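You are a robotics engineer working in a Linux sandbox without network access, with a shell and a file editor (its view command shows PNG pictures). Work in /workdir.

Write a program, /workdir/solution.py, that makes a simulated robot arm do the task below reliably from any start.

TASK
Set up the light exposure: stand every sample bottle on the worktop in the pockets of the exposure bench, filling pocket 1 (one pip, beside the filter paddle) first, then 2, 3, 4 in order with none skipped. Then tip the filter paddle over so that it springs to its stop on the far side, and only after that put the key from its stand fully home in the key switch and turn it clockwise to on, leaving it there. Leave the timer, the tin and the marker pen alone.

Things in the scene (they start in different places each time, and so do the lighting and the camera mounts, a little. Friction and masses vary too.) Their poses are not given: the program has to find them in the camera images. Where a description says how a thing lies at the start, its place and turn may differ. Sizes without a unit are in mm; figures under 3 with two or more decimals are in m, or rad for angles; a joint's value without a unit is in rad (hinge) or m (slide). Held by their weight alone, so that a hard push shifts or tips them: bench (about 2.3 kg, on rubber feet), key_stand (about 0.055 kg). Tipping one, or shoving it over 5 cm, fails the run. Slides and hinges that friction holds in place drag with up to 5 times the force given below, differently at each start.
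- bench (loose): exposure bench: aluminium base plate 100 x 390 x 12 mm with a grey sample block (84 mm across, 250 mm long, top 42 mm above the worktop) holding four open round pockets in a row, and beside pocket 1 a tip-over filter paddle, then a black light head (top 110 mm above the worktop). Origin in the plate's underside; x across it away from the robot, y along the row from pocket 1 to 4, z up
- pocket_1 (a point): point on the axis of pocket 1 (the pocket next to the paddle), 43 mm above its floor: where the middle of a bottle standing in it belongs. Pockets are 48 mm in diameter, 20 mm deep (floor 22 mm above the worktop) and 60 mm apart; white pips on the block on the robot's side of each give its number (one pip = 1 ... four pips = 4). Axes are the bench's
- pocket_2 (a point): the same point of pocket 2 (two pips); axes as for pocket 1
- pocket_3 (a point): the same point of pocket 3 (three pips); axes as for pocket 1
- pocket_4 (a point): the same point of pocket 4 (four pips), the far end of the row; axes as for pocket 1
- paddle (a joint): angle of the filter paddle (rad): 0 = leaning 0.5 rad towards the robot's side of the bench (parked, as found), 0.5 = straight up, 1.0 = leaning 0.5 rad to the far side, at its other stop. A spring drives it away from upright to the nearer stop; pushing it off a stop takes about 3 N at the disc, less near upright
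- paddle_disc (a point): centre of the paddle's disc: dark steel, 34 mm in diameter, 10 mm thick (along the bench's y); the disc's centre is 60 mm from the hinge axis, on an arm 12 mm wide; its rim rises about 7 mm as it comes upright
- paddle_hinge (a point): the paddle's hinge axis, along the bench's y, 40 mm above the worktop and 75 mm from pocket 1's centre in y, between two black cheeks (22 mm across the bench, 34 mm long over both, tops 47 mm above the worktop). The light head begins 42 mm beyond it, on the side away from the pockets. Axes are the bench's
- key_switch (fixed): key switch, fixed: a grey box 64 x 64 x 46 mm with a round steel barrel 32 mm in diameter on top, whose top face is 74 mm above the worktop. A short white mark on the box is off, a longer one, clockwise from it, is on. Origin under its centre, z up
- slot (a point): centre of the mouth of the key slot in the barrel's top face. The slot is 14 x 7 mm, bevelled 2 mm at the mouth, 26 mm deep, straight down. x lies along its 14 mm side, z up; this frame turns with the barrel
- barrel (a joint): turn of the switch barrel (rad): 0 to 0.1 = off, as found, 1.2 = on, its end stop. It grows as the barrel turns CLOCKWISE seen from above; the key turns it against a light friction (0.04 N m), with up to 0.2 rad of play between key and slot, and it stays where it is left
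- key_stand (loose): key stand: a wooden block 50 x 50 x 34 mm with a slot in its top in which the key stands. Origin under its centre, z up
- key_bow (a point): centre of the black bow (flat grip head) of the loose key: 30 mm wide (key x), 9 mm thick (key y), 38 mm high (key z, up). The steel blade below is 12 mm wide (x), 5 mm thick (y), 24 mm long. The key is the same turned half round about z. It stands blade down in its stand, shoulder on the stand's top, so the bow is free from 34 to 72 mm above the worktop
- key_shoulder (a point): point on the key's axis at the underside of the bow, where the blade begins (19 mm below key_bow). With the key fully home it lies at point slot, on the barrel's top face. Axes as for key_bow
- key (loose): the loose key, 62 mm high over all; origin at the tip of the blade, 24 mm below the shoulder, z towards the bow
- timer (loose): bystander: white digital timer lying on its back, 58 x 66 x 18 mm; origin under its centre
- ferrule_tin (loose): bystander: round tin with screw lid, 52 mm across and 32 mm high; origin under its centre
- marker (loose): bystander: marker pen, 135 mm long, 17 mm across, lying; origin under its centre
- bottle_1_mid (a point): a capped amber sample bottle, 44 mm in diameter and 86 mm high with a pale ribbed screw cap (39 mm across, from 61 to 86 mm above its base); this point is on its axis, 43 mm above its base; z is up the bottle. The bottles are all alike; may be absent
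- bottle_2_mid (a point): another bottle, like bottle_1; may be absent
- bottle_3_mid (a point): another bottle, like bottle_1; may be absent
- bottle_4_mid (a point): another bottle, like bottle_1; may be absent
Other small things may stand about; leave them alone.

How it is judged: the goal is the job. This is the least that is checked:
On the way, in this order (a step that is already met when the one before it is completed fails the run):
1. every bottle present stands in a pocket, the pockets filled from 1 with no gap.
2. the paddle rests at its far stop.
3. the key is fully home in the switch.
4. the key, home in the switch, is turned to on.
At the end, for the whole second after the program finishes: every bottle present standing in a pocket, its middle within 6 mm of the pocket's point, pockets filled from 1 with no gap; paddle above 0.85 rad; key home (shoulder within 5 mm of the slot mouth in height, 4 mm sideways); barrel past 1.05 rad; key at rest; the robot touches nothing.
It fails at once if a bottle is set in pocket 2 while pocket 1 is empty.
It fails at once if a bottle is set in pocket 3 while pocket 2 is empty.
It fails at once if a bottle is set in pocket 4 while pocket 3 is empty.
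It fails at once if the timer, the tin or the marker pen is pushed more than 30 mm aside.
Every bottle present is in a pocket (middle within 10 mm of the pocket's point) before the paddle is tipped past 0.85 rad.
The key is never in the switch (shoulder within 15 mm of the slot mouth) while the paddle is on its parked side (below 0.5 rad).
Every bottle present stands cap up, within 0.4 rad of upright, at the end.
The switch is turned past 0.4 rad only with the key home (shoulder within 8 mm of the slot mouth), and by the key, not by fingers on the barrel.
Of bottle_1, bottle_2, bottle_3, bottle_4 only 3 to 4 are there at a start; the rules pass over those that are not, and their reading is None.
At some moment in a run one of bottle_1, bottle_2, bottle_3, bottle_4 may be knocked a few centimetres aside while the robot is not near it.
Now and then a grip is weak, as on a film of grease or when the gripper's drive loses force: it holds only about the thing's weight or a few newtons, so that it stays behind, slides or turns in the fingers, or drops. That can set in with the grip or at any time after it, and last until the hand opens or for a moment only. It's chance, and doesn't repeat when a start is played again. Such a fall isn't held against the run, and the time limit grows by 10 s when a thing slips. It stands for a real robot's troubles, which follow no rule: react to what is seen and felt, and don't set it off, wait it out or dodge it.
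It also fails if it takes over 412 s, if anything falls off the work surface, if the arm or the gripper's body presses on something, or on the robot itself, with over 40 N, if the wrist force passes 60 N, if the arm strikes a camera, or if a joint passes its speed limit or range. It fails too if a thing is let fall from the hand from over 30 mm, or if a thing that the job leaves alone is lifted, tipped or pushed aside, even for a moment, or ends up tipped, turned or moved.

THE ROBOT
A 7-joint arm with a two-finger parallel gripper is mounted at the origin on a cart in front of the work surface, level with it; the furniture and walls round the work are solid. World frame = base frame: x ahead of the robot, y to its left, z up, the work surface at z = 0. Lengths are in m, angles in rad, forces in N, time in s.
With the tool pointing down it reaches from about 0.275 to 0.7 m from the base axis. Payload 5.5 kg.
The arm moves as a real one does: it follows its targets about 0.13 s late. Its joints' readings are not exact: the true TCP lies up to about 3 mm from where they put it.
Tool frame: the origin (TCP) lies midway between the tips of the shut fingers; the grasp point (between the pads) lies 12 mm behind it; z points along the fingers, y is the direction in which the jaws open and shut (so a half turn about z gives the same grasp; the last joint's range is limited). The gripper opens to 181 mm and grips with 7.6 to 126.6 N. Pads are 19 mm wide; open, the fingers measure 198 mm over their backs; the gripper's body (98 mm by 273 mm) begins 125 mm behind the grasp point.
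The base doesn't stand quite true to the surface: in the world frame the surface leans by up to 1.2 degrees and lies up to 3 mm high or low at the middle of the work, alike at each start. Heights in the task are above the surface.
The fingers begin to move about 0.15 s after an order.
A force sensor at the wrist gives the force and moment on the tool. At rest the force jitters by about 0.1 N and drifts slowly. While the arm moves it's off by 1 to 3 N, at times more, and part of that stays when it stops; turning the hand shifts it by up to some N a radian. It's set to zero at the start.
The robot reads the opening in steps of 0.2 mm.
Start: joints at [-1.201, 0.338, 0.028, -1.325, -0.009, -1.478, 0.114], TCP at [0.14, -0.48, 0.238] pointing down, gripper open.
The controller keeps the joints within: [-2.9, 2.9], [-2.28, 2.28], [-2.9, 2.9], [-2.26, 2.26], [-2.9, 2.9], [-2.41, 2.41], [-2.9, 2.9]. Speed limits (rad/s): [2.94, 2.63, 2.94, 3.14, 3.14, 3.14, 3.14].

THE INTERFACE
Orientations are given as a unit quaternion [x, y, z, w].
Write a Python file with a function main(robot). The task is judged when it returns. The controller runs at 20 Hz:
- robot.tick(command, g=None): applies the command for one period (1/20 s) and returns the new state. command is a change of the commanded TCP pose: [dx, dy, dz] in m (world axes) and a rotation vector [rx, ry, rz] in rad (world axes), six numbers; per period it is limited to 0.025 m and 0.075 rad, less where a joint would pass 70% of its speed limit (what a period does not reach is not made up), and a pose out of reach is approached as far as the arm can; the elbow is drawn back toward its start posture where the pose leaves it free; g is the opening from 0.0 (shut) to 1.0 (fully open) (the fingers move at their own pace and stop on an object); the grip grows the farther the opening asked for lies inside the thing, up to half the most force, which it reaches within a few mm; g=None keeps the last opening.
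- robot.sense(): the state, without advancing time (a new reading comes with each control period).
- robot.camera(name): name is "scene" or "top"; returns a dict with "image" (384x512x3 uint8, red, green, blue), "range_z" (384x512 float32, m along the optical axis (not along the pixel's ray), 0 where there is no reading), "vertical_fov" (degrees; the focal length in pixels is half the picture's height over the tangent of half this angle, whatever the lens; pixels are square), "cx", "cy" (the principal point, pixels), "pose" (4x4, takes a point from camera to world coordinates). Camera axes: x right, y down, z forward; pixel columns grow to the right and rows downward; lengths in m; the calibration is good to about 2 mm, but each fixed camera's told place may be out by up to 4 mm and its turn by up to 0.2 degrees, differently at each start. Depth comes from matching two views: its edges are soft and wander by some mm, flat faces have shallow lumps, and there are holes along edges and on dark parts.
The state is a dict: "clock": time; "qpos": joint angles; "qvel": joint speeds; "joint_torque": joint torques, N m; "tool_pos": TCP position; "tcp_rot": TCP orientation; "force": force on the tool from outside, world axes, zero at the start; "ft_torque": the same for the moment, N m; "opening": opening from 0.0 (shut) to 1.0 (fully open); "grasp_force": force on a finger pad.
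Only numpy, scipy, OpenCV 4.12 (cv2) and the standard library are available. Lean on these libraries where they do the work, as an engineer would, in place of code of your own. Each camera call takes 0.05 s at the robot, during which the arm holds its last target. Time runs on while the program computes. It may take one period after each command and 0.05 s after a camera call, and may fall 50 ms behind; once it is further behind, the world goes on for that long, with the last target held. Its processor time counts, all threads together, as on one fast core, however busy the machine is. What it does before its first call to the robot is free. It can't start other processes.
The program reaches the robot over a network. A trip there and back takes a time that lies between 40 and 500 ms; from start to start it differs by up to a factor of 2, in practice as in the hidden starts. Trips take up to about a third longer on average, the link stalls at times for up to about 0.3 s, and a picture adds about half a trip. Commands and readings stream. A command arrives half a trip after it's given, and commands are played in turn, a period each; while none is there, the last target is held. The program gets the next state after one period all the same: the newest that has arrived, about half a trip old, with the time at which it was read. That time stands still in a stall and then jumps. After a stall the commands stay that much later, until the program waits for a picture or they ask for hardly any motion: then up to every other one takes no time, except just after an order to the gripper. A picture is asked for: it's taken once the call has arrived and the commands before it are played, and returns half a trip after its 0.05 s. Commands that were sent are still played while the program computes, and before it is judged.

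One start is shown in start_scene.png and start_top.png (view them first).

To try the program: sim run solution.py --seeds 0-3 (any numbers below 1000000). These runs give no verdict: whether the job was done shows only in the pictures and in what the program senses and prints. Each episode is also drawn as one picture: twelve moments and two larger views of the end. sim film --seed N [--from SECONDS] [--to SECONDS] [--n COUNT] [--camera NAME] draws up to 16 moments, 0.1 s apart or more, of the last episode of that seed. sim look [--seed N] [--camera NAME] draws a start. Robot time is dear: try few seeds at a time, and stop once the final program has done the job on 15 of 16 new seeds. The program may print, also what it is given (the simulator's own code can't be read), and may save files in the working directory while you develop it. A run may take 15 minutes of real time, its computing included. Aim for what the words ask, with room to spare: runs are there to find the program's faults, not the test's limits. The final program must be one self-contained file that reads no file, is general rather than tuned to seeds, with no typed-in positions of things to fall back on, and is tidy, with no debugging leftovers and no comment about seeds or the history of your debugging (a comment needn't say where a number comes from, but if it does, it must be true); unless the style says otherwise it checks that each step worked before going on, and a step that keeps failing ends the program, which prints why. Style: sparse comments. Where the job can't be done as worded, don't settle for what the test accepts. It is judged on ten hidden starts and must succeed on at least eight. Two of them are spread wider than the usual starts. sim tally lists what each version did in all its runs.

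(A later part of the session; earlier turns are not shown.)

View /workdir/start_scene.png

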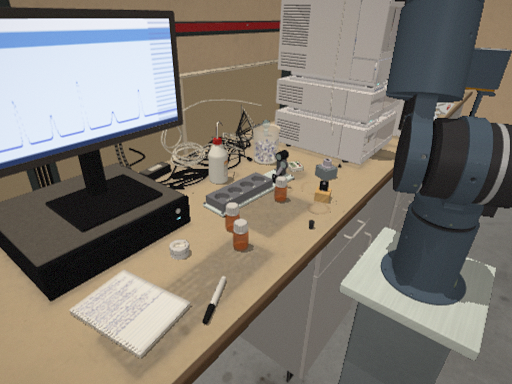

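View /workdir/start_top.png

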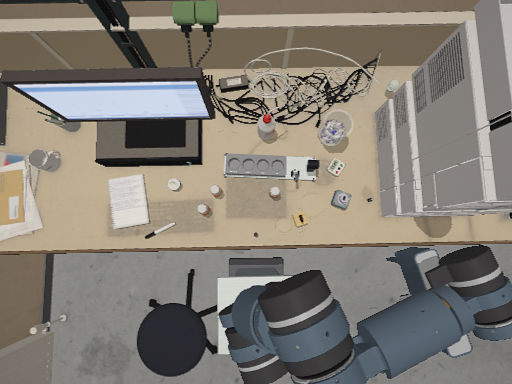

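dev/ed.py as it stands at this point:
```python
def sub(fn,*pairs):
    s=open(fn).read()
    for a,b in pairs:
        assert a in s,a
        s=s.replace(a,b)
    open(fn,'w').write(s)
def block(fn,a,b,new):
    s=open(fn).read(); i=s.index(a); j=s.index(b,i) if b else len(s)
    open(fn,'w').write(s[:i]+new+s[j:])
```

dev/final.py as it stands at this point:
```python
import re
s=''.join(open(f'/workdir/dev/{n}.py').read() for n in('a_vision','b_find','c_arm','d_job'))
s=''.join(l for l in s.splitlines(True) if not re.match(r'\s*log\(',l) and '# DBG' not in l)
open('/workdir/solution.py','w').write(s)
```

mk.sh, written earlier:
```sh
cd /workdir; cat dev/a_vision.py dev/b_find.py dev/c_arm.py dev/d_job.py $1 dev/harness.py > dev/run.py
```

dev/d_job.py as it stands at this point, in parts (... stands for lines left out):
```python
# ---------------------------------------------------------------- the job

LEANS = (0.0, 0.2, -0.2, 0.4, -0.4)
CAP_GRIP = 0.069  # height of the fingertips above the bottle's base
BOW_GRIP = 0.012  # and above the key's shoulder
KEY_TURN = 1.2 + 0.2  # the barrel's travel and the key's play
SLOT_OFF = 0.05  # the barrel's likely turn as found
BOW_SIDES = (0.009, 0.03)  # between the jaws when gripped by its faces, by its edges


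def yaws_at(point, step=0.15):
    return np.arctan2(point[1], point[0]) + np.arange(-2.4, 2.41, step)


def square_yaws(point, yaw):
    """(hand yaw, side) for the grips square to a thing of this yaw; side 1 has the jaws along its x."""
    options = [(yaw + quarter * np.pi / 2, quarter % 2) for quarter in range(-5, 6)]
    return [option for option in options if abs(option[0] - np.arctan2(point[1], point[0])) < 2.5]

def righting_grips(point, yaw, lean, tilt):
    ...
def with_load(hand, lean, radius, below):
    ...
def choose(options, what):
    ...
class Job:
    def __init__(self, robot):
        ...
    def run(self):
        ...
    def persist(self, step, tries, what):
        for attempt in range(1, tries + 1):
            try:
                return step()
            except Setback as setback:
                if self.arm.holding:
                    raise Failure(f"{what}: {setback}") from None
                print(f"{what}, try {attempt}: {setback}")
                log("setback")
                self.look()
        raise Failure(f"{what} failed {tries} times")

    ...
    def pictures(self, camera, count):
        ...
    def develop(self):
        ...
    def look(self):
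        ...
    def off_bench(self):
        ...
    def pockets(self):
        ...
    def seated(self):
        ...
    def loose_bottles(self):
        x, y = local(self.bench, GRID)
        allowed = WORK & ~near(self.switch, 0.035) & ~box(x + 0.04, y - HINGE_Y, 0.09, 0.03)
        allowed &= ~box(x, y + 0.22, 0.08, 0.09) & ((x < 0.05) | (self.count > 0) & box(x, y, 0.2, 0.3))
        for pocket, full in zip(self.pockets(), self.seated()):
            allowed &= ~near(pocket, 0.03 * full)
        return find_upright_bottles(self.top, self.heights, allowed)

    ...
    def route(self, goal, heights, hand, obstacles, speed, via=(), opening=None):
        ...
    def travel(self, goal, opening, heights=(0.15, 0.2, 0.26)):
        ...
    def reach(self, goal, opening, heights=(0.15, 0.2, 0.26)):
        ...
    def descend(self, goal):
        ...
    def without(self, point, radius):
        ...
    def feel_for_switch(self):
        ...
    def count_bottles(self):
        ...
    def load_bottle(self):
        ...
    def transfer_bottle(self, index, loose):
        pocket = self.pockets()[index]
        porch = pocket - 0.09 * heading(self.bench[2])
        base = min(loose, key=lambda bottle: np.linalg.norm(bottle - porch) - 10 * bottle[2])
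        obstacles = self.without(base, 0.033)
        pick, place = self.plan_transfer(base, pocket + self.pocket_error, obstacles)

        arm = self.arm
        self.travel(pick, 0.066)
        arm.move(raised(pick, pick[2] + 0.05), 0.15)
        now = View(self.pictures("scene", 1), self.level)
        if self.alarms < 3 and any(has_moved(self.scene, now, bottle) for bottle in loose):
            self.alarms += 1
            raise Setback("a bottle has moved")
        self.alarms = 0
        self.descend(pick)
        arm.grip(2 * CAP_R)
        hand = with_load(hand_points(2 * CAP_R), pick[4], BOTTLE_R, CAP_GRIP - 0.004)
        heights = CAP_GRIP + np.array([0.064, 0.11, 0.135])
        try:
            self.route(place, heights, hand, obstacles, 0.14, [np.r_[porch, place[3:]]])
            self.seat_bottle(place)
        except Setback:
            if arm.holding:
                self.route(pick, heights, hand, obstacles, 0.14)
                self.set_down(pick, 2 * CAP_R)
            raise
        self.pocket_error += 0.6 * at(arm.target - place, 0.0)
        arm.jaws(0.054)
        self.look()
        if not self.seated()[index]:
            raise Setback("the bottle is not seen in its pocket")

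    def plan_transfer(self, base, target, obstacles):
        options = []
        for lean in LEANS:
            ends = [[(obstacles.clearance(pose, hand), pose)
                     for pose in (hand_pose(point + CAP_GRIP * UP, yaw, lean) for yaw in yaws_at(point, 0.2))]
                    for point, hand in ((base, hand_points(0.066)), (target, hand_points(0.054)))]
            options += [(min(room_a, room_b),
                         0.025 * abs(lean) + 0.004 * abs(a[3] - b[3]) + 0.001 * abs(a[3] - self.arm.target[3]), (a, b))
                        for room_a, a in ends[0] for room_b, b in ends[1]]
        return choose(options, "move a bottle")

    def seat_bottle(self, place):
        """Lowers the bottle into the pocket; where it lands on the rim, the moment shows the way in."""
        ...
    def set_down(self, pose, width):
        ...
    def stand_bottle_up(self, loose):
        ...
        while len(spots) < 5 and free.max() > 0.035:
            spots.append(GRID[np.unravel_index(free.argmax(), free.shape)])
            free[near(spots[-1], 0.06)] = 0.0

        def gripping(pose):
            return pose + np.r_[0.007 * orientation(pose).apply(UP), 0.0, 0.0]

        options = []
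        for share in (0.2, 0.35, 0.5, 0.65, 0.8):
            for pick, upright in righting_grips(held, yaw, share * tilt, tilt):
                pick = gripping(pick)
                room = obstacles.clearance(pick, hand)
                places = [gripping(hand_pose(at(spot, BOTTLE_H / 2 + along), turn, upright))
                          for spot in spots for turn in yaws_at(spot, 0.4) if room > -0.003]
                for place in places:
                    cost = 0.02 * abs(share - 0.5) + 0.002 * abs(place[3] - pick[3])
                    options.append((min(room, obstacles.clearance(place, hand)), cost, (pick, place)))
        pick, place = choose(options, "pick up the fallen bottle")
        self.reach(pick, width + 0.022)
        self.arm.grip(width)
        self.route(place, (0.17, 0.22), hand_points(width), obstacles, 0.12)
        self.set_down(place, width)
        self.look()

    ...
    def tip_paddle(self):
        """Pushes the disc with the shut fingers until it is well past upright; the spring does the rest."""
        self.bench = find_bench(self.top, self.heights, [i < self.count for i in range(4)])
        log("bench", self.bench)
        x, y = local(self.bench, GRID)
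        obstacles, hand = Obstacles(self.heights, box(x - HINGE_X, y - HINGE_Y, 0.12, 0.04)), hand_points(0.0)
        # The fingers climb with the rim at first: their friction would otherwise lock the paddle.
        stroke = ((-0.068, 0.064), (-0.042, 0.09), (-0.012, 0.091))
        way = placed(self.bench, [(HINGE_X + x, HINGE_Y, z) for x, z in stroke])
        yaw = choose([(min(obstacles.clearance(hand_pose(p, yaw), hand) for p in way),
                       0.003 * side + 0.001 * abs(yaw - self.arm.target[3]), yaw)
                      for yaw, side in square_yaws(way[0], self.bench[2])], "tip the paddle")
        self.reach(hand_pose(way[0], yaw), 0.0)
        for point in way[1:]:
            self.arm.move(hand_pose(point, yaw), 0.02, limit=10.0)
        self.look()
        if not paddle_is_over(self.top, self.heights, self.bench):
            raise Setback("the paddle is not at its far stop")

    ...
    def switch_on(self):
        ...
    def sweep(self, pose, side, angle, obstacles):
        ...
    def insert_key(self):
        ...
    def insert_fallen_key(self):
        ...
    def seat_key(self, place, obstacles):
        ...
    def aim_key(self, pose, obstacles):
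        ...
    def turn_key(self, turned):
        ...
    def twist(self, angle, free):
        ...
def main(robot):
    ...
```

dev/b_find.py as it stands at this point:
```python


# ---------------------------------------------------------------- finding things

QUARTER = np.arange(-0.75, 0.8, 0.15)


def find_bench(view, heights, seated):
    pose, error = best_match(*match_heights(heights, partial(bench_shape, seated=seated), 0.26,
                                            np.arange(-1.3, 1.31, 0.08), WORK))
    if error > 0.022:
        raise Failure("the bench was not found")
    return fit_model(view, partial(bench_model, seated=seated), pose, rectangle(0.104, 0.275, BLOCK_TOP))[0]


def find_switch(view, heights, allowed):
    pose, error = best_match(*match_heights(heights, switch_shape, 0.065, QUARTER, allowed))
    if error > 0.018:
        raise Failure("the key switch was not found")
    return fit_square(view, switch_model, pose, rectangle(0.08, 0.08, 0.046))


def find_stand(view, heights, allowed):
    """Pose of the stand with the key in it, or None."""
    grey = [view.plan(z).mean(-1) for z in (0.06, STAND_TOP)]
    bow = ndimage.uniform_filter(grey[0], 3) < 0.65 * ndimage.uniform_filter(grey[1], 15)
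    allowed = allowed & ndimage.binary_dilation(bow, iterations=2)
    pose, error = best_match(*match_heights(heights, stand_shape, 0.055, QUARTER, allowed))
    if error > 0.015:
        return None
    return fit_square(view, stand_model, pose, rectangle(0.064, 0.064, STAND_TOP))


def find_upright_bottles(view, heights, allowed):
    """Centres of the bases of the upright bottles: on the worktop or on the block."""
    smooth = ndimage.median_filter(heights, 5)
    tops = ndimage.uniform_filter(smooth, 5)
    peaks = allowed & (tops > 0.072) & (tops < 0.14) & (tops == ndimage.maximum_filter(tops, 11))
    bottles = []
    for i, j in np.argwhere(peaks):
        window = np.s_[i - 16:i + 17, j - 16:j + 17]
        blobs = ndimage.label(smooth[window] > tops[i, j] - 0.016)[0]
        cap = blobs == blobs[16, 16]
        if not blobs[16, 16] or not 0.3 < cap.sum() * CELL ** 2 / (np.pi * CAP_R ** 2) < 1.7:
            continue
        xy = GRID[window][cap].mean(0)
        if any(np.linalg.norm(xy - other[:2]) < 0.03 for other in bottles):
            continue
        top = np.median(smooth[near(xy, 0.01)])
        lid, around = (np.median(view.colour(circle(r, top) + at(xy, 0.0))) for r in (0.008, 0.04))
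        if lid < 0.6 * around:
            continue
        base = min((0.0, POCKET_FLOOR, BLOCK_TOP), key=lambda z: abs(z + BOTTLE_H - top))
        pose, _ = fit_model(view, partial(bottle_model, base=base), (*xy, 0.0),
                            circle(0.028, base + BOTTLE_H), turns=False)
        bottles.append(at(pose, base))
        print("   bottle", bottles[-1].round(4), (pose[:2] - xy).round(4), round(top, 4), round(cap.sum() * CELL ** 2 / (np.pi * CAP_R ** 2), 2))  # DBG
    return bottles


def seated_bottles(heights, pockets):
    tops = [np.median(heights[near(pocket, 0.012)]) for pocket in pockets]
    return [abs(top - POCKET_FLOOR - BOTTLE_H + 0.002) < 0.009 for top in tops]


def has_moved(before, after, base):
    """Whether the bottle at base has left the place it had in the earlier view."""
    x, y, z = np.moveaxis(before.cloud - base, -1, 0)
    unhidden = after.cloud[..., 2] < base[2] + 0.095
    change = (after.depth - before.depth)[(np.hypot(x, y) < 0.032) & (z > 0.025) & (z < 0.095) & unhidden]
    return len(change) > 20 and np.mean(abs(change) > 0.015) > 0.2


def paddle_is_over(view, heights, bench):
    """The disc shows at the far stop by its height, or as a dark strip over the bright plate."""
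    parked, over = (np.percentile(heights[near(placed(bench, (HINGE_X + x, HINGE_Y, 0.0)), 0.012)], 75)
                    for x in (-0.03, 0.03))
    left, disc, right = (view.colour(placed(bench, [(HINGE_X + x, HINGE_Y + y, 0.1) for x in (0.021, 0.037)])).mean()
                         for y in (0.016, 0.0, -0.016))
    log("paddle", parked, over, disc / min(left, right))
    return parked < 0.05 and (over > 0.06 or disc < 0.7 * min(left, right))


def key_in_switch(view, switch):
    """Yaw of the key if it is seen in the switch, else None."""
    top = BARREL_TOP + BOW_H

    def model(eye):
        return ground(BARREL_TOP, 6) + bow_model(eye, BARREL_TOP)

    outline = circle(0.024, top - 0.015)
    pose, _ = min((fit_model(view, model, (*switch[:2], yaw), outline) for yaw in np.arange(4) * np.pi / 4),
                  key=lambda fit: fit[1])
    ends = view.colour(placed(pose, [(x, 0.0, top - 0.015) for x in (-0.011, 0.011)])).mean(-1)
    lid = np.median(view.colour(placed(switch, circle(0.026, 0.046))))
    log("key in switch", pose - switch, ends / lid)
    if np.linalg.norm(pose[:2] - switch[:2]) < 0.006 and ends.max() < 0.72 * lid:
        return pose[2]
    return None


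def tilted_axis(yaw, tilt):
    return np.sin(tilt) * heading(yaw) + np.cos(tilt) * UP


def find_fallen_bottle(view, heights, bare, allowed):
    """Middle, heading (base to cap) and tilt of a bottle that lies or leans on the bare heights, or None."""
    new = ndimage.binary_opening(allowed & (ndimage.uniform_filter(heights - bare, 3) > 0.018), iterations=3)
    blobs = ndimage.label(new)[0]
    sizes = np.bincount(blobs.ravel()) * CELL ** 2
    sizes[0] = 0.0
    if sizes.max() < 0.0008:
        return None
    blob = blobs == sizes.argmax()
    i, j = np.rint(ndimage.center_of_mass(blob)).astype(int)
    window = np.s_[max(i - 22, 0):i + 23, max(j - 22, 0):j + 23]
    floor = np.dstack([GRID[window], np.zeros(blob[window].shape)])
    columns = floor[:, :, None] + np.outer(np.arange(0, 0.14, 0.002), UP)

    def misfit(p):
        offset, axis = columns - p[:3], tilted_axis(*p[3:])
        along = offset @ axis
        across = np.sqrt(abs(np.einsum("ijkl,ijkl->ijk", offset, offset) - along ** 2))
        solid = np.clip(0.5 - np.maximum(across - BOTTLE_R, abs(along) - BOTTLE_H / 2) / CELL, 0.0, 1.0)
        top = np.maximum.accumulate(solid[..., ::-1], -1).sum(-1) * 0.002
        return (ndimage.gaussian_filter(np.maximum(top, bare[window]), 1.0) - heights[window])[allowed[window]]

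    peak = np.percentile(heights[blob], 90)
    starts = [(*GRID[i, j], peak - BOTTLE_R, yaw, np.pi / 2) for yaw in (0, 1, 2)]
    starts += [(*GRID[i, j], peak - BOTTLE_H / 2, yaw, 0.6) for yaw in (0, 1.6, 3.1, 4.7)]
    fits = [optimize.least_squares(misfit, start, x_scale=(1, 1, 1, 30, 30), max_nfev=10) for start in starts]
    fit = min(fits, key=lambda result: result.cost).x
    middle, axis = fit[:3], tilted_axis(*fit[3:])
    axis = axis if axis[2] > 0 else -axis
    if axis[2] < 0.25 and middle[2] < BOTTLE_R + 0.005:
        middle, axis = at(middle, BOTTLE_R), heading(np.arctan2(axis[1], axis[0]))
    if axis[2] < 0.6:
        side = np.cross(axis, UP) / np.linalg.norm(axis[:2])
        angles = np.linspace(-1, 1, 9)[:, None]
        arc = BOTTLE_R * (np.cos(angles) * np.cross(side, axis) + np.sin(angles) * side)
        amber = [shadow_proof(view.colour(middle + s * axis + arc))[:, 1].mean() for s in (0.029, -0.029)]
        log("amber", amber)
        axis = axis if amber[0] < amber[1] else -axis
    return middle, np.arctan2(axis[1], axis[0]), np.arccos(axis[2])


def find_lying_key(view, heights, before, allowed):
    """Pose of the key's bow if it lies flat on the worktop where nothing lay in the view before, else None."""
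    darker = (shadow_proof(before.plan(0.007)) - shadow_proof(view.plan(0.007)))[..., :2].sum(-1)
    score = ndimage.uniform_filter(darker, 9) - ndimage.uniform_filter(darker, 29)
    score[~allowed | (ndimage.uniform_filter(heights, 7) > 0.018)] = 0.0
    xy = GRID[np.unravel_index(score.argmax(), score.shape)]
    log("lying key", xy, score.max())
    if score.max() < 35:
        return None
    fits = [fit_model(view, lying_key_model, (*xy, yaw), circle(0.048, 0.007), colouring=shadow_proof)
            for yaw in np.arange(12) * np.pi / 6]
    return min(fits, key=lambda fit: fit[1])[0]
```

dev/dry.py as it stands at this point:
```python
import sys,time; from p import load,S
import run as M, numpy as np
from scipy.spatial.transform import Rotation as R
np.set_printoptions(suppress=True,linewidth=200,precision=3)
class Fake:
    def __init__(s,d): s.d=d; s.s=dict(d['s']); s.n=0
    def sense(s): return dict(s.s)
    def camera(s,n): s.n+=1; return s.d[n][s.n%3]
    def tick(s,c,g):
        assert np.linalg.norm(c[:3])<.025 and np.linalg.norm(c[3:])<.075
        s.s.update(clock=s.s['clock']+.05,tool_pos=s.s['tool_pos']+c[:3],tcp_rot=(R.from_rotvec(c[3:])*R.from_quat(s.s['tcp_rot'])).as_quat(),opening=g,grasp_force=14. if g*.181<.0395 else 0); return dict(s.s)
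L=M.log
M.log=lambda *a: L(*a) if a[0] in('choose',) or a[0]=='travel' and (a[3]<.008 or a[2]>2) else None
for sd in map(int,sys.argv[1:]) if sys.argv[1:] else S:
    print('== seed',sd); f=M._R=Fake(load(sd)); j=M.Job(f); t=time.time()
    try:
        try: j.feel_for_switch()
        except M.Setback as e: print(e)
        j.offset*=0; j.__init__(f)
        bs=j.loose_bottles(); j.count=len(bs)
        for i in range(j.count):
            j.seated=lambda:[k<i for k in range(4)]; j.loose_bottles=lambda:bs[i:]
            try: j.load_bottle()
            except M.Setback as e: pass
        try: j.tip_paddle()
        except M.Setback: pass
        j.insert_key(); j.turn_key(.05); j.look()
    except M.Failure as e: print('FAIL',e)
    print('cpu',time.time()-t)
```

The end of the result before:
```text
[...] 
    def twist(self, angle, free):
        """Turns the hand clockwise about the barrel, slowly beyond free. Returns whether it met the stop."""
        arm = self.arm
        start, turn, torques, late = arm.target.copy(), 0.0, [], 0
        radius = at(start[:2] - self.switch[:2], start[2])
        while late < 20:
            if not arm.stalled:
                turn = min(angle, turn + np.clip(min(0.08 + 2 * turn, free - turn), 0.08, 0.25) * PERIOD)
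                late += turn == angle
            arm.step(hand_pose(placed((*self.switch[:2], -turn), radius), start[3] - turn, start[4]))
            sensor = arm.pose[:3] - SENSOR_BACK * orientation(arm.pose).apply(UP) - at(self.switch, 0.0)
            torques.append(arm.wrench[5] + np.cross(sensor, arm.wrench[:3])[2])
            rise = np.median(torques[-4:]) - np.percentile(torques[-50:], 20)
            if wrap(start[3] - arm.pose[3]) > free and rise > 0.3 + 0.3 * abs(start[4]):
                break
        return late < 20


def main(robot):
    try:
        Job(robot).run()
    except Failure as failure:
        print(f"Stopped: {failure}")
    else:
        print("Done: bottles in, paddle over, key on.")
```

```bash
cd /workdir; python3 - <<'E'
import sys; sys.path.insert(0,'dev')
from ed import *
sub('dev/d_job.py',("((x < 0.05) | (self.count > 0) & box(x, y, 0.2, 0.3))","((x < 0.05) | (GRID_X < 0.63))"))
sub('dev/b_find.py',("parked < 0.05 and","parked < 0.06 and"))
block('dev/d_job.py',"        # The fingers climb","        self.look()\n        if not paddle",'''        options = []
        for rank, stroke in enumerate(PADDLE_STROKES):
            points = placed(self.bench, [(HINGE_X + x, HINGE_Y, z) for x, z in stroke])
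            for yaw, side in square_yaws(points[0], self.bench[2]):
                way = [hand_pose(point, yaw) for point in points]
                cost = 0.025 * rank + 0.003 * side + 0.001 * abs(yaw - self.arm.target[3])
                options.append((min(obstacles.clearance(pose, hand) for pose in way), cost, way))
        way = choose(options, "tip the paddle")
        self.reach(way[0], 0.0)
        for pose in way[1:]:
            self.arm.move(pose, 0.02, limit=10.0)
''')
sub('dev/d_job.py',("by its edges\n","""by its edges
# (x from the hinge, z) of the fingertips, which climb with the disc's rim so that friction cannot lock the paddle.
# The second stroke starts above the switch's height.
PADDLE_STROKES = (((-0.068, 0.064), (-0.042, 0.09), (-0.012, 0.091)),
                  ((-0.064, 0.085), (-0.047, 0.101), (-0.01, 0.097)))
"""))
sub('dev/dry.py',("            try: j.load_bottle()\n","            try: j.transfer_bottle(i,bs[i:i+1])\n"),("        try: j.tip_paddle()","        j.count=0\n        try: j.tip_paddle()"))
E
python3 dev/final.py; sh dev/mk.sh; cd dev; python3 dry.py 2>&1 | grep -v "bottle \[" | grep '==\|FAIL\|Error\|paddle\|travel\|key' | cut -c1-170
```

```text
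== seed 0
 147.8 choose tip the paddle 0.02 0.0011 [array([ 0.519, -0.228,  0.064, -0.102,  0.   ]), array([ 0.544, -0.231,  0.09 , -0.102,  0.   ]), array([ 0.574, -0.234,  0.091,
 162.6 choose move the key 0.01 0.0015 (array([ 0.439, -0.39 ,  0.046,  1.176,  0.   ]), array([ 0.383, -0.244,  0.086,  1.684,  0.   ]), 1)
    j.insert_key(); j.turn_key(.05); j.look()
  File "/workdir/dev/run.py", line 1267, in turn_key
```

```bash
cd /workdir/dev; sed -i 's/    except M.Failure as e: print(.FAIL.,e)/    except M.Failure as e: print("FAIL",e)\n    except M.Setback as e: print("sb",e)/' dry.py; python3 dry.py 2>&1 | grep -v "bottle \[" | grep '==\|FAIL\|Error\|paddle\|travel\|key\|sb' | cut -c1-150
```

```text
== seed 0
 147.8 choose tip the paddle 0.02 0.0011 [array([ 0.519, -0.228,  0.064, -0.102,  0.   ]), array([ 0.544, -0.231,  0.09 , -0.102,  0.   ]), array([ 0.
 162.6 choose move the key 0.01 0.0015 (array([ 0.439, -0.39 ,  0.046,  1.176,  0.   ]), array([ 0.383, -0.244,  0.086,  1.684,  0.   ]), 1)
sb the stop of the switch was not felt
== seed 1
 117.8 choose tip the paddle 0.02 0.0001 [array([ 0.515, -0.158,  0.064,  0.177,  0.   ]), array([ 0.54 , -0.153,  0.09 ,  0.177,  0.   ]), array([ 0.
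 132.3 choose move the key 0.01 0.0001 (array([ 0.461, -0.309,  0.046,  0.06 ,  0.   ]), array([ 0.436, -0.149,  0.086,  0.187,  0.   ]), 0)
sb the stop of the switch was not felt
== seed 7
 151.7 choose tip the paddle 0.02 0.0007 [array([ 0.528, -0.015,  0.064,  0.312,  0.   ]), array([ 0.553, -0.007,  0.09 ,  0.312,  0.   ]), array([0.5
 167.0 choose move the key 0.01 0.0014 (array([ 0.411, -0.396,  0.046, -1.756,  0.   ]), array([ 0.388, -0.271,  0.086, -1.357,  0.   ]), 1)
 208.4 choose turn the key 0.008 -0.0171 (array([ 0.388, -0.271,  0.086, -0.886,  0.   ]), 0)
sb the stop of the switch was not felt
== seed 8
 149.0 choose tip the paddle 0.02 0.0002 [array([ 0.491, -0.119,  0.064, -0.29 ,  0.   ]), array([ 0.516, -0.127,  0.09 , -0.29 ,  0.   ]), array([ 0.
 163.3 choose move the key 0.0065 0.0004 (array([ 0.407, -0.18 ,  0.046,  0.347,  0.   ]), array([ 0.451, -0.358,  0.086, -0.075,  0.   ]), 0)
 171.0 travel 0.128 1 0.0077
sb the stop of the switch was not felt
== seed 10
 116.0 choose tip the paddle 0.02 0.0002 [array([ 0.529, -0.153,  0.064, -0.172,  0.   ]), array([ 0.555, -0.157,  0.09 , -0.172,  0.   ]), array([ 0.
 130.6 choose move the key 0.01 0.0003 (array([ 0.483, -0.243,  0.046, -0.107,  0.   ]), array([ 0.437, -0.057,  0.086,  0.229,  0.   ]), 0)
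sb the stop of the switch was not felt
== seed 11
  27.6 travel 0.133 3 0.0135
 146.1 choose tip the paddle 0.02 0.0003 [array([ 0.469, -0.076,  0.064, -0.05 ,  0.   ]), array([ 0.495, -0.078,  0.09 , -0.05 ,  0.   ]), array([ 0.
 160.6 choose move the key 0.0065 0.017 (array([ 0.433, -0.213,  0.046, -1.476, -0.4  ]), array([ 0.481, -0.378,  0.086, -1.489, -0.4  ]), 1)
 201.0 choose turn the key 0.008 -0.0171 (array([ 0.481, -0.378,  0.086, -1.018,  0.   ]), 0)
sb the stop of the switch was not felt
== seed 14
  65.1 travel 0.133 2 0.0075
 151.4 choose tip the paddle 0.02 0.0001 [array([ 0.493, -0.217,  0.064, -0.099,  0.   ]), array([ 0.519, -0.219,  0.09 , -0.099,  0.   ]), array([ 0.
 165.3 choose move the key 0.0005 0.0095 (array([ 0.408, -0.243,  0.046, -1.915,  0.   ]), array([ 0.459, -0.389,  0.086, -1.442,  0.   ]), 1)
 199.7 choose turn the key 0.008 -0.0257 (array([ 0.459, -0.389,  0.086, -0.55 , -0.4  ]), 0)
sb the stop of the switch was not felt
== seed 18
  57.8 travel 0.15 1 0.0034
  64.9 travel 0.133 1 0.0068
  95.8 travel 0.133 1 0.0057
 151.4 choose tip the paddle 0.02 0.0006 [array([ 0.492, -0.076,  0.064, -0.462,  0.   ]), array([ 0.515, -0.087,  0.09 , -0.462,  0.   ]), array([ 0.
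 165.9 choose move the key 0.0035 0.0132 (array([ 0.471, -0.296,  0.046,  1.784,  0.2  ]), array([ 0.537, -0.418,  0.086,  1.605,  0.2  ]), 1)
 199.6 choose turn the key 0.008 -0.0044 (array([ 0.537, -0.418,  0.086, -2.049, -0.5  ]), 1)
 213.4 choose turn the key 0.0011 -0.0223 (array([ 0.537, -0.418,  0.086, -0.726, -0.5  ]), 0)
 213.4 travel 0.135 1 0.0011
sb the stop of the switch was not felt
== seed 20
 145.7 choose tip the paddle 0.02 0.0016 [array([ 0.497, -0.174,  0.064, -0.115,  0.   ]), array([ 0.523, -0.177,  0.09 , -0.115,  0.   ]), array([ 0.
 160.2 choose move the key 0.0035 0.0136 (array([ 0.436, -0.224,  0.046, -1.762, -0.2  ]), array([ 0.468, -0.389,  0.086, -1.189, -0.2  ]), 1)
 199.8 choose turn the key 0.008 -0.0151 (array([ 0.468, -0.389,  0.086, -0.718, -0.2  ]), 0)
 199.8 travel 0.135 1 0.0065
sb the stop of the switch was not felt
== seed 23
  27.3 travel 0.133 1 0.0075
 143.6 choose tip the paddle 0.02 0.0001 [array([ 0.521, -0.156,  0.064,  0.041,  0.   ]), array([ 0.547, -0.155,  0.09 ,  0.041,  0.   ]), array([ 0.
 158.1 choose move the key 0.01 0.0002 (array([ 0.468, -0.274,  0.046, -0.108,  0.   ]), array([ 0.427, -0.146,  0.086, -0.267,  0.   ]), 0)
sb the stop of the switch was not felt
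== seed 24
 110.8 choose tip the paddle 0.02 0.0251 [array([ 0.484, -0.213,  0.085, -0.127,  0.   ]), array([ 0.501, -0.215,  0.101, -0.127,  0.   ]), array([ 0.
 123.9 choose move the key 0.01 0.0013 (array([ 0.499, -0.362,  0.046,  1.488,  0.   ]), array([ 0.462, -0.206,  0.086,  1.2  ,  0.   ]), 1)
sb the stop of the switch was not felt
== seed 25
 145.3 choose tip the paddle 0.02 0.0003 [array([ 0.556, -0.137,  0.064,  0.385,  0.   ]), array([ 0.58 , -0.128,  0.09 ,  0.385,  0.   ]), array([ 0.
 160.2 choose move the key 0.01 0.004 (array([ 0.54 , -0.367,  0.046, -1.239,  0.   ]), array([ 0.509, -0.222,  0.086,  1.762,  0.   ]), 1)
sb the stop of the switch was not felt
```

```bash
cd /workdir; sim run dev/run.py --seeds 24,18,5 2>&1 | grep -v 'moved?\|travel\|   bottle \[\|choose move a b\|grip 0.038'
```

```text
seed 24: ran (42.57 s, 2.17 s of it while the program computed)
  peaks (forces smoothed over 0.04 s; joint_speed as a share of its limit): {'wrist_N': 14.18, 'joint_speed': 0.28}
  printed:
    LOG c6904e
       3.9 bench [ 0.5973 -0.061  -0.1272] switch [ 0.4617 -0.2062 -0.3154] slope [-0.0047  0.0071]
       4.0 choose feel the barrel 0.0199 0.0027 (array([ 0.4617, -0.2062,  0.066 , -1.17  ,  0.    ]), array([ 0.4617, -0.2062,  0.066 , -2.67  ,  0.    ]))
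      29.7 offset [ 5.0031 -5.4268  0.    ]
    putting a bottle in its pocket, try 1: a bottle has moved
      34.4 setback
      41.0 amber [np.float32(42.923855), np.float32(9.604779)]
      41.0 fallen (array([0.828, 0.663, 0.462]), np.float64(-3.141592653589793), np.float64(1.5707963267948968))
    Stopped: there is no room for the hand to pick up the fallen bottle
seed 18: ran (317.46 s, 5.76 s of it while the program computed)
  peaks (forces smoothed over 0.04 s; joint_speed as a share of its limit): {'wrist_N': 38.06, 'joint_speed': 0.38}
  printed:
    LOG 568a7d
       3.4 bench [ 0.6525  0.0289 -0.4608] switch [ 0.537  -0.418   0.0872] slope [-0.0044  0.01  ]
       3.5 choose feel the barrel 0.02 0.0178 (array([ 0.537 , -0.418 ,  0.066 , -1.2614, -0.2   ]), array([ 0.537 , -0.418 ,  0.066 , -2.0114, -0.2   ]))
      29.3 offset [ 0.9663 -5.3615  0.    ]
    putting a bottle in its pocket, try 1: a bottle has moved
      34.7 setback
      60.2 bottle touch 21.1688 [-0.361  -0.8247 21.1688 -0.6149 -0.3453]
      60.9 rim [-1.2511  1.5195 12.7611] [ 10.7475 -17.3142   0.    ]
      67.9 bottle touch 20.8718 [-0.9214  2.1148 20.8718  0.1078 -1.2447]
      68.6 rim [ 0.0837 -0.2677  0.0052] [-127.3992   65.2641    0.    ]
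      75.1 bottle touch 1.2013 [-1.2156  1.6481  1.2013 -0.6477 -0.9735]
     108.2 bottle touch 1.2614 [ 0.034  -0.3004  1.2614  0.0126 -1.0242]
     142.4 bottle touch 1.3862 [ 0.1853 -0.2158  1.3862  0.0162 -1.3776]
     183.6 bottle touch 1.4704 [ 0.1484 -0.8352  1.4704 -0.9213 -1.1765]
     192.5 bench [ 0.6537  0.0239 -0.4632]
     192.5 choose tip the paddle 0.02 0.001 [array([ 0.4932, -0.0804,  0.064 , -0.4632,  0.    ]), array([ 0.5165, -0.092 ,  0.09  , -0.4632,  0.    ]), array([ 0.5433, -0.1054,  0.091 , -0.4632,  0.    ])]
     209.8 paddle 0.0041 0.0817 0.407
     210.0 stand [ 0.4718 -0.3013  0.1945]
     210.1 choose move the key 0.0035 0.0092 (array([ 0.4718, -0.3013,  0.046 , -1.3763,  0.    ]), array([ 0.538 , -0.4234,  0.086 , -1.5336,  0.    ]), 1)
     218.7 grip 0.0299 13.9232 0.0296
     235.8 key touch 1.0415 [ 0.0124 -0.3323  1.0415 -0.236  -1.0933] [-0.2124 -0.0467  3.9354  0.0765  0.0093 -0.0263]
     236.0 home [ 0.0428 -0.4299  0.9351 -0.231  -1.4709] [-1.041   2.1035 13.3837  0.7132  0.3626 -0.0003]
     239.4 twist 0.3897 1.2 20 
     [[ 0.    0.05  0.17  0.3   0.39  0.39]
     [ 0.    0.04  0.08  0.15  0.13  0.01]
     [13.89 13.89 13.91 13.9  13.9  13.98]
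     [ 1.16  3.42  0.67  0.45  0.79 -4.03]
     [ 3.67 -4.52 -3.01 -3.41 -2.32 -4.43]
     [25.91  7.64 14.05 13.66 15.06 14.35]]
     241.3 choose turn the key 0.008 -0.0106 (array([ 0.538 , -0.4234,  0.086 , -1.8232, -0.5   ]), 1)
     249.5 grip 0.0299 14.2397 0.0296
     253.0 twist 0.5521 0.9103 20 
     [[ 0.    0.06  0.19  0.31  0.44  0.55  0.55]
     [ 0.    0.03  0.19  0.13  0.17  0.13 -0.01]
     [14.25 14.19 14.32 14.3  14.22 14.62 14.56]
     [ 3.8   4.21 -2.13 -2.92 -1.89 -1.76 -1.17]
     [ 0.96 -4.06 -3.23 -3.03 -8.21  0.7   0.35]
     [17.41 -2.06  5.43  6.39 10.56 29.23 30.82]]
     254.9 choose turn the key 0.008 0.0023 (array([ 0.538 , -0.4234,  0.086 , -2.2754, -0.5   ]), 1)
     260.3 grip 0.0299 14.6583 0.0295
     262.1 twist 0.1238 0.4582 20 
     [[-0.    0.03  0.12  0.12]
     [ 0.01  0.08  0.14  0.14]
     [14.66 14.56 14.65 14.64]
     [-2.03 -2.39 -3.03 -2.51]
     [-0.43 -5.17  2.64  1.89]
     [ 7.67  1.38 28.5  24.01]]
     263.9 choose turn the key 0.0005 -0.0221 (array([ 0.538 , -0.4234,  0.086 , -0.7283, -0.5   ]), 0)
     272.6 grip 0.009 11.8947 0.0087
     282.6 twist 0.9044 0.4344 20 
     [[ 0.    0.08  0.21  0.29  0.35  0.39  0.43  0.47  0.51  0.56  0.59  0.63  0.67  0.71  0.75  0.79  0.83  0.87  0.9   0.9 ]
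     [ 0.03  0.08  0.06  0.02  0.06  0.02 -0.01 -0.01  0.01  0.06  0.03  0.    0.02  0.11  0.17  0.24  0.41  0.23  0.27  0.16]
     [12.25 12.83 12.85 13.34 13.82 13.8  13.72 13.88 17.46 19.96 19.26 17.46 16.21 18.08 20.24 24.5  28.91 26.55 30.57 38.63]
     [ 2.1   1.04  0.3   1.58  2.64  2.69  2.65  3.15  9.27 11.05 10.46  9.1   6.09  5.2   5.33  5.15  4.24  2.49  1.5  -3.32]
     [ 0.22 -1.38 -1.14  1.39  2.77  3.08  3.14  3.95  8.63 13.58 13.18  7.53  1.31  2.63  2.01  2.29  2.68  7.37 11.22 11.33]
     [-1.1   1.77  4.23  3.4   2.75  2.2   2.31  2.03 -7.7  -7.85 -7.19 -9.11 -8.23 -6.75 -6.81 -6.08 -5.41  0.67 10.76 11.58]]
    switching on, try 1: the stop of the switch was not felt
     284.5 setback
     290.9 key in switch [-0.0006  0.0021  1.7818] [0.2003 0.045 ]
     290.9 choose turn the key 0.008 -0.0146 (array([ 0.538 , -0.4234,  0.086 , -1.0128, -0.4   ]), 0)
     299.8 grip 0.009 11.0423 0.0087
     308.2 twist 0.62 0.15 13 
     [[  0.     0.02   0.07   0.11   0.15   0.19   0.23   0.27   0.31   0.35   0.39   0.42   0.46   0.5    0.54   0.57   0.61]
     [  0.    -0.01   0.07   0.02   0.03   0.03   0.01   0.01   0.02   0.13   0.24   0.28   0.39   0.28   0.27   0.34   0.44]
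     [ 11.04  11.04  11.03  11.03  11.04  11.04  11.04  11.02  10.97  12.5   19.67  19.52  23.    22.8   27.21  34.44  39.43]
     [  0.17   0.05   0.36   0.97  -0.09  -0.24   0.31   0.85   2.53   6.73  12.15  10.73  10.43   8.92   7.76   6.43   4.96]
     [ -1.55  -1.15  -0.92  -0.16  -1.12  -1.43  -0.98  -0.54  -0.28   2.8    9.58   2.58   6.82   5.86  -0.24  -3.1   -1.86]
     [  0.08   0.15   4.68   3.96   3.18   3.32   3.41   2.67   1.67  -2.46  -7.92 -13.4   -8.07  -7.98 -12.21 -13.33 -10.67]]
     316.0 key in switch [-0.0004  0.0019  1.7872] [0.199  0.0617]
    Done: bottles in, paddle over, key on.
seed 5: ran (212.12 s, 5.32 s of it while the program computed)
  peaks (forces smoothed over 0.04 s; joint_speed as a share of its limit): {'wrist_N': 30.39, 'joint_speed': 0.3}
  printed:
    LOG 2208d7
       4.1 bench [0.5949 0.0696 0.3132] switch [ 0.5424 -0.3815 -0.3948] slope [-0.004   0.0081]
       4.3 choose feel the barrel 0.02 0.0087 (array([ 0.5424, -0.3815,  0.066 , -1.063 ,  0.    ]), array([ 0.5424, -0.3815,  0.066 , -2.113 ,  0.    ]))
      30.6 offset [ 3.1571 -0.618   0.    ]
      57.1 bottle touch 1.1416 [ 0.0608 -0.2826  1.1416 -0.6938 -1.0498]
      91.5 bottle touch 1.0139 [ 0.0603 -0.272   1.0139 -0.6648 -1.0136]
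     121.4 bottle touch 20.8808 [ 0.0195 -0.3847 20.8808 -0.0937 -1.1355]
     122.2 rim [-2.6862 -0.8422 10.3291] [17.0636 15.0832  0.    ]
     134.8 bottle touch 1.0271 [-1.7993 -1.8587  1.0271 -0.1871 -1.0777]
     143.8 bench [0.5981 0.0691 0.3133]
     143.8 choose tip the paddle 0.02 0.0021 [array([ 0.5567, -0.1177,  0.064 ,  0.3133,  0.    ]), array([ 0.5814, -0.1097,  0.09  ,  0.3133,  0.    ]), array([ 0.61  , -0.1005,  0.091 ,  0.3133,  0.    ])]
     162.8 paddle -0.0007 0.0795 0.4367
     163.1 stand [ 0.5107 -0.2059 -0.2028]
     163.2 choose move the key 0.0095 0.0082 (array([ 0.5107, -0.2059,  0.046 , -0.2028, -0.4   ]), array([ 0.5456, -0.3822,  0.086 , -0.4448, -0.4   ]), 0)
     172.6 grip 0.009 10.9953 0.0087
     190.5 key touch 0.8547 [ 0.1379 -0.3359  0.8547 -0.1079 -1.1861] [-1.593   2.2845  5.685   0.3315 -0.1445  0.1286]
     190.7 home [ 0.2303 -0.395   0.7935  0.0005 -1.5089] [-4.9495  3.9507 12.2871  0.5581  0.1205  0.1814]
     202.4 twist 1.67 1.2 0 
     [[ -0.     0.03   0.11   0.17   0.3    0.42   0.52   0.67   0.76   0.87   1.     1.08   1.13   1.17   1.2    1.24   1.28   1.32   1.36   1.4    1.44   1.47   1.51]
     [  0.01   0.03  -0.02   0.09   0.09   0.09   0.02   0.02   0.03  -0.02   0.03  -0.    -0.01  -0.01   0.01  -0.01  -0.    -0.01   0.     0.07   0.23   0.27   0.43]
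     [ 10.94  10.92  11.8   12.08  11.89  12.33  12.62  12.97  17.06  14.13  16.77  16.21  16.27  16.31  15.9   16.35  16.37  16.38  16.38  18.31  21.81  24.51  29.75]
     [-10.67   0.67   1.11   1.05  -3.42  -3.64  -2.9   -0.7    9.18   2.02   9.29   8.22   8.48   8.59   8.14   8.97   8.45   8.74   8.89   8.71   7.91   8.47   8.28]
     [  6.21  -5.8   -7.75  -8.04  -0.43   3.12   4.17   4.17   4.53   4.21   9.12  -1.37  -1.86  -1.83  -1.09  -1.9   -2.34  -1.85  -1.44  -1.56  -1.7   -2.15  -1.78]
     [ 22.31  -3.43   8.25  14.05  17.44  20.57  22.44  22.03   3.21  19.6    6.25   0.71   1.2    2.48   4.58   3.77   4.39   5.19   5.85   6.22   7.28   6.78   7.05]]
     210.7 key in switch [-0.0001 -0.001   1.9145] [0.1811 0.0361]
    Done: bottles in, paddle over, key on.
seed 5 drawn, picture: /workdir/pics/film_40_5.png
seed 18 drawn, picture: /workdir/pics/film_40_18.png
seed 24 drawn, picture: /workdir/pics/film_40_24.png
3 run
```

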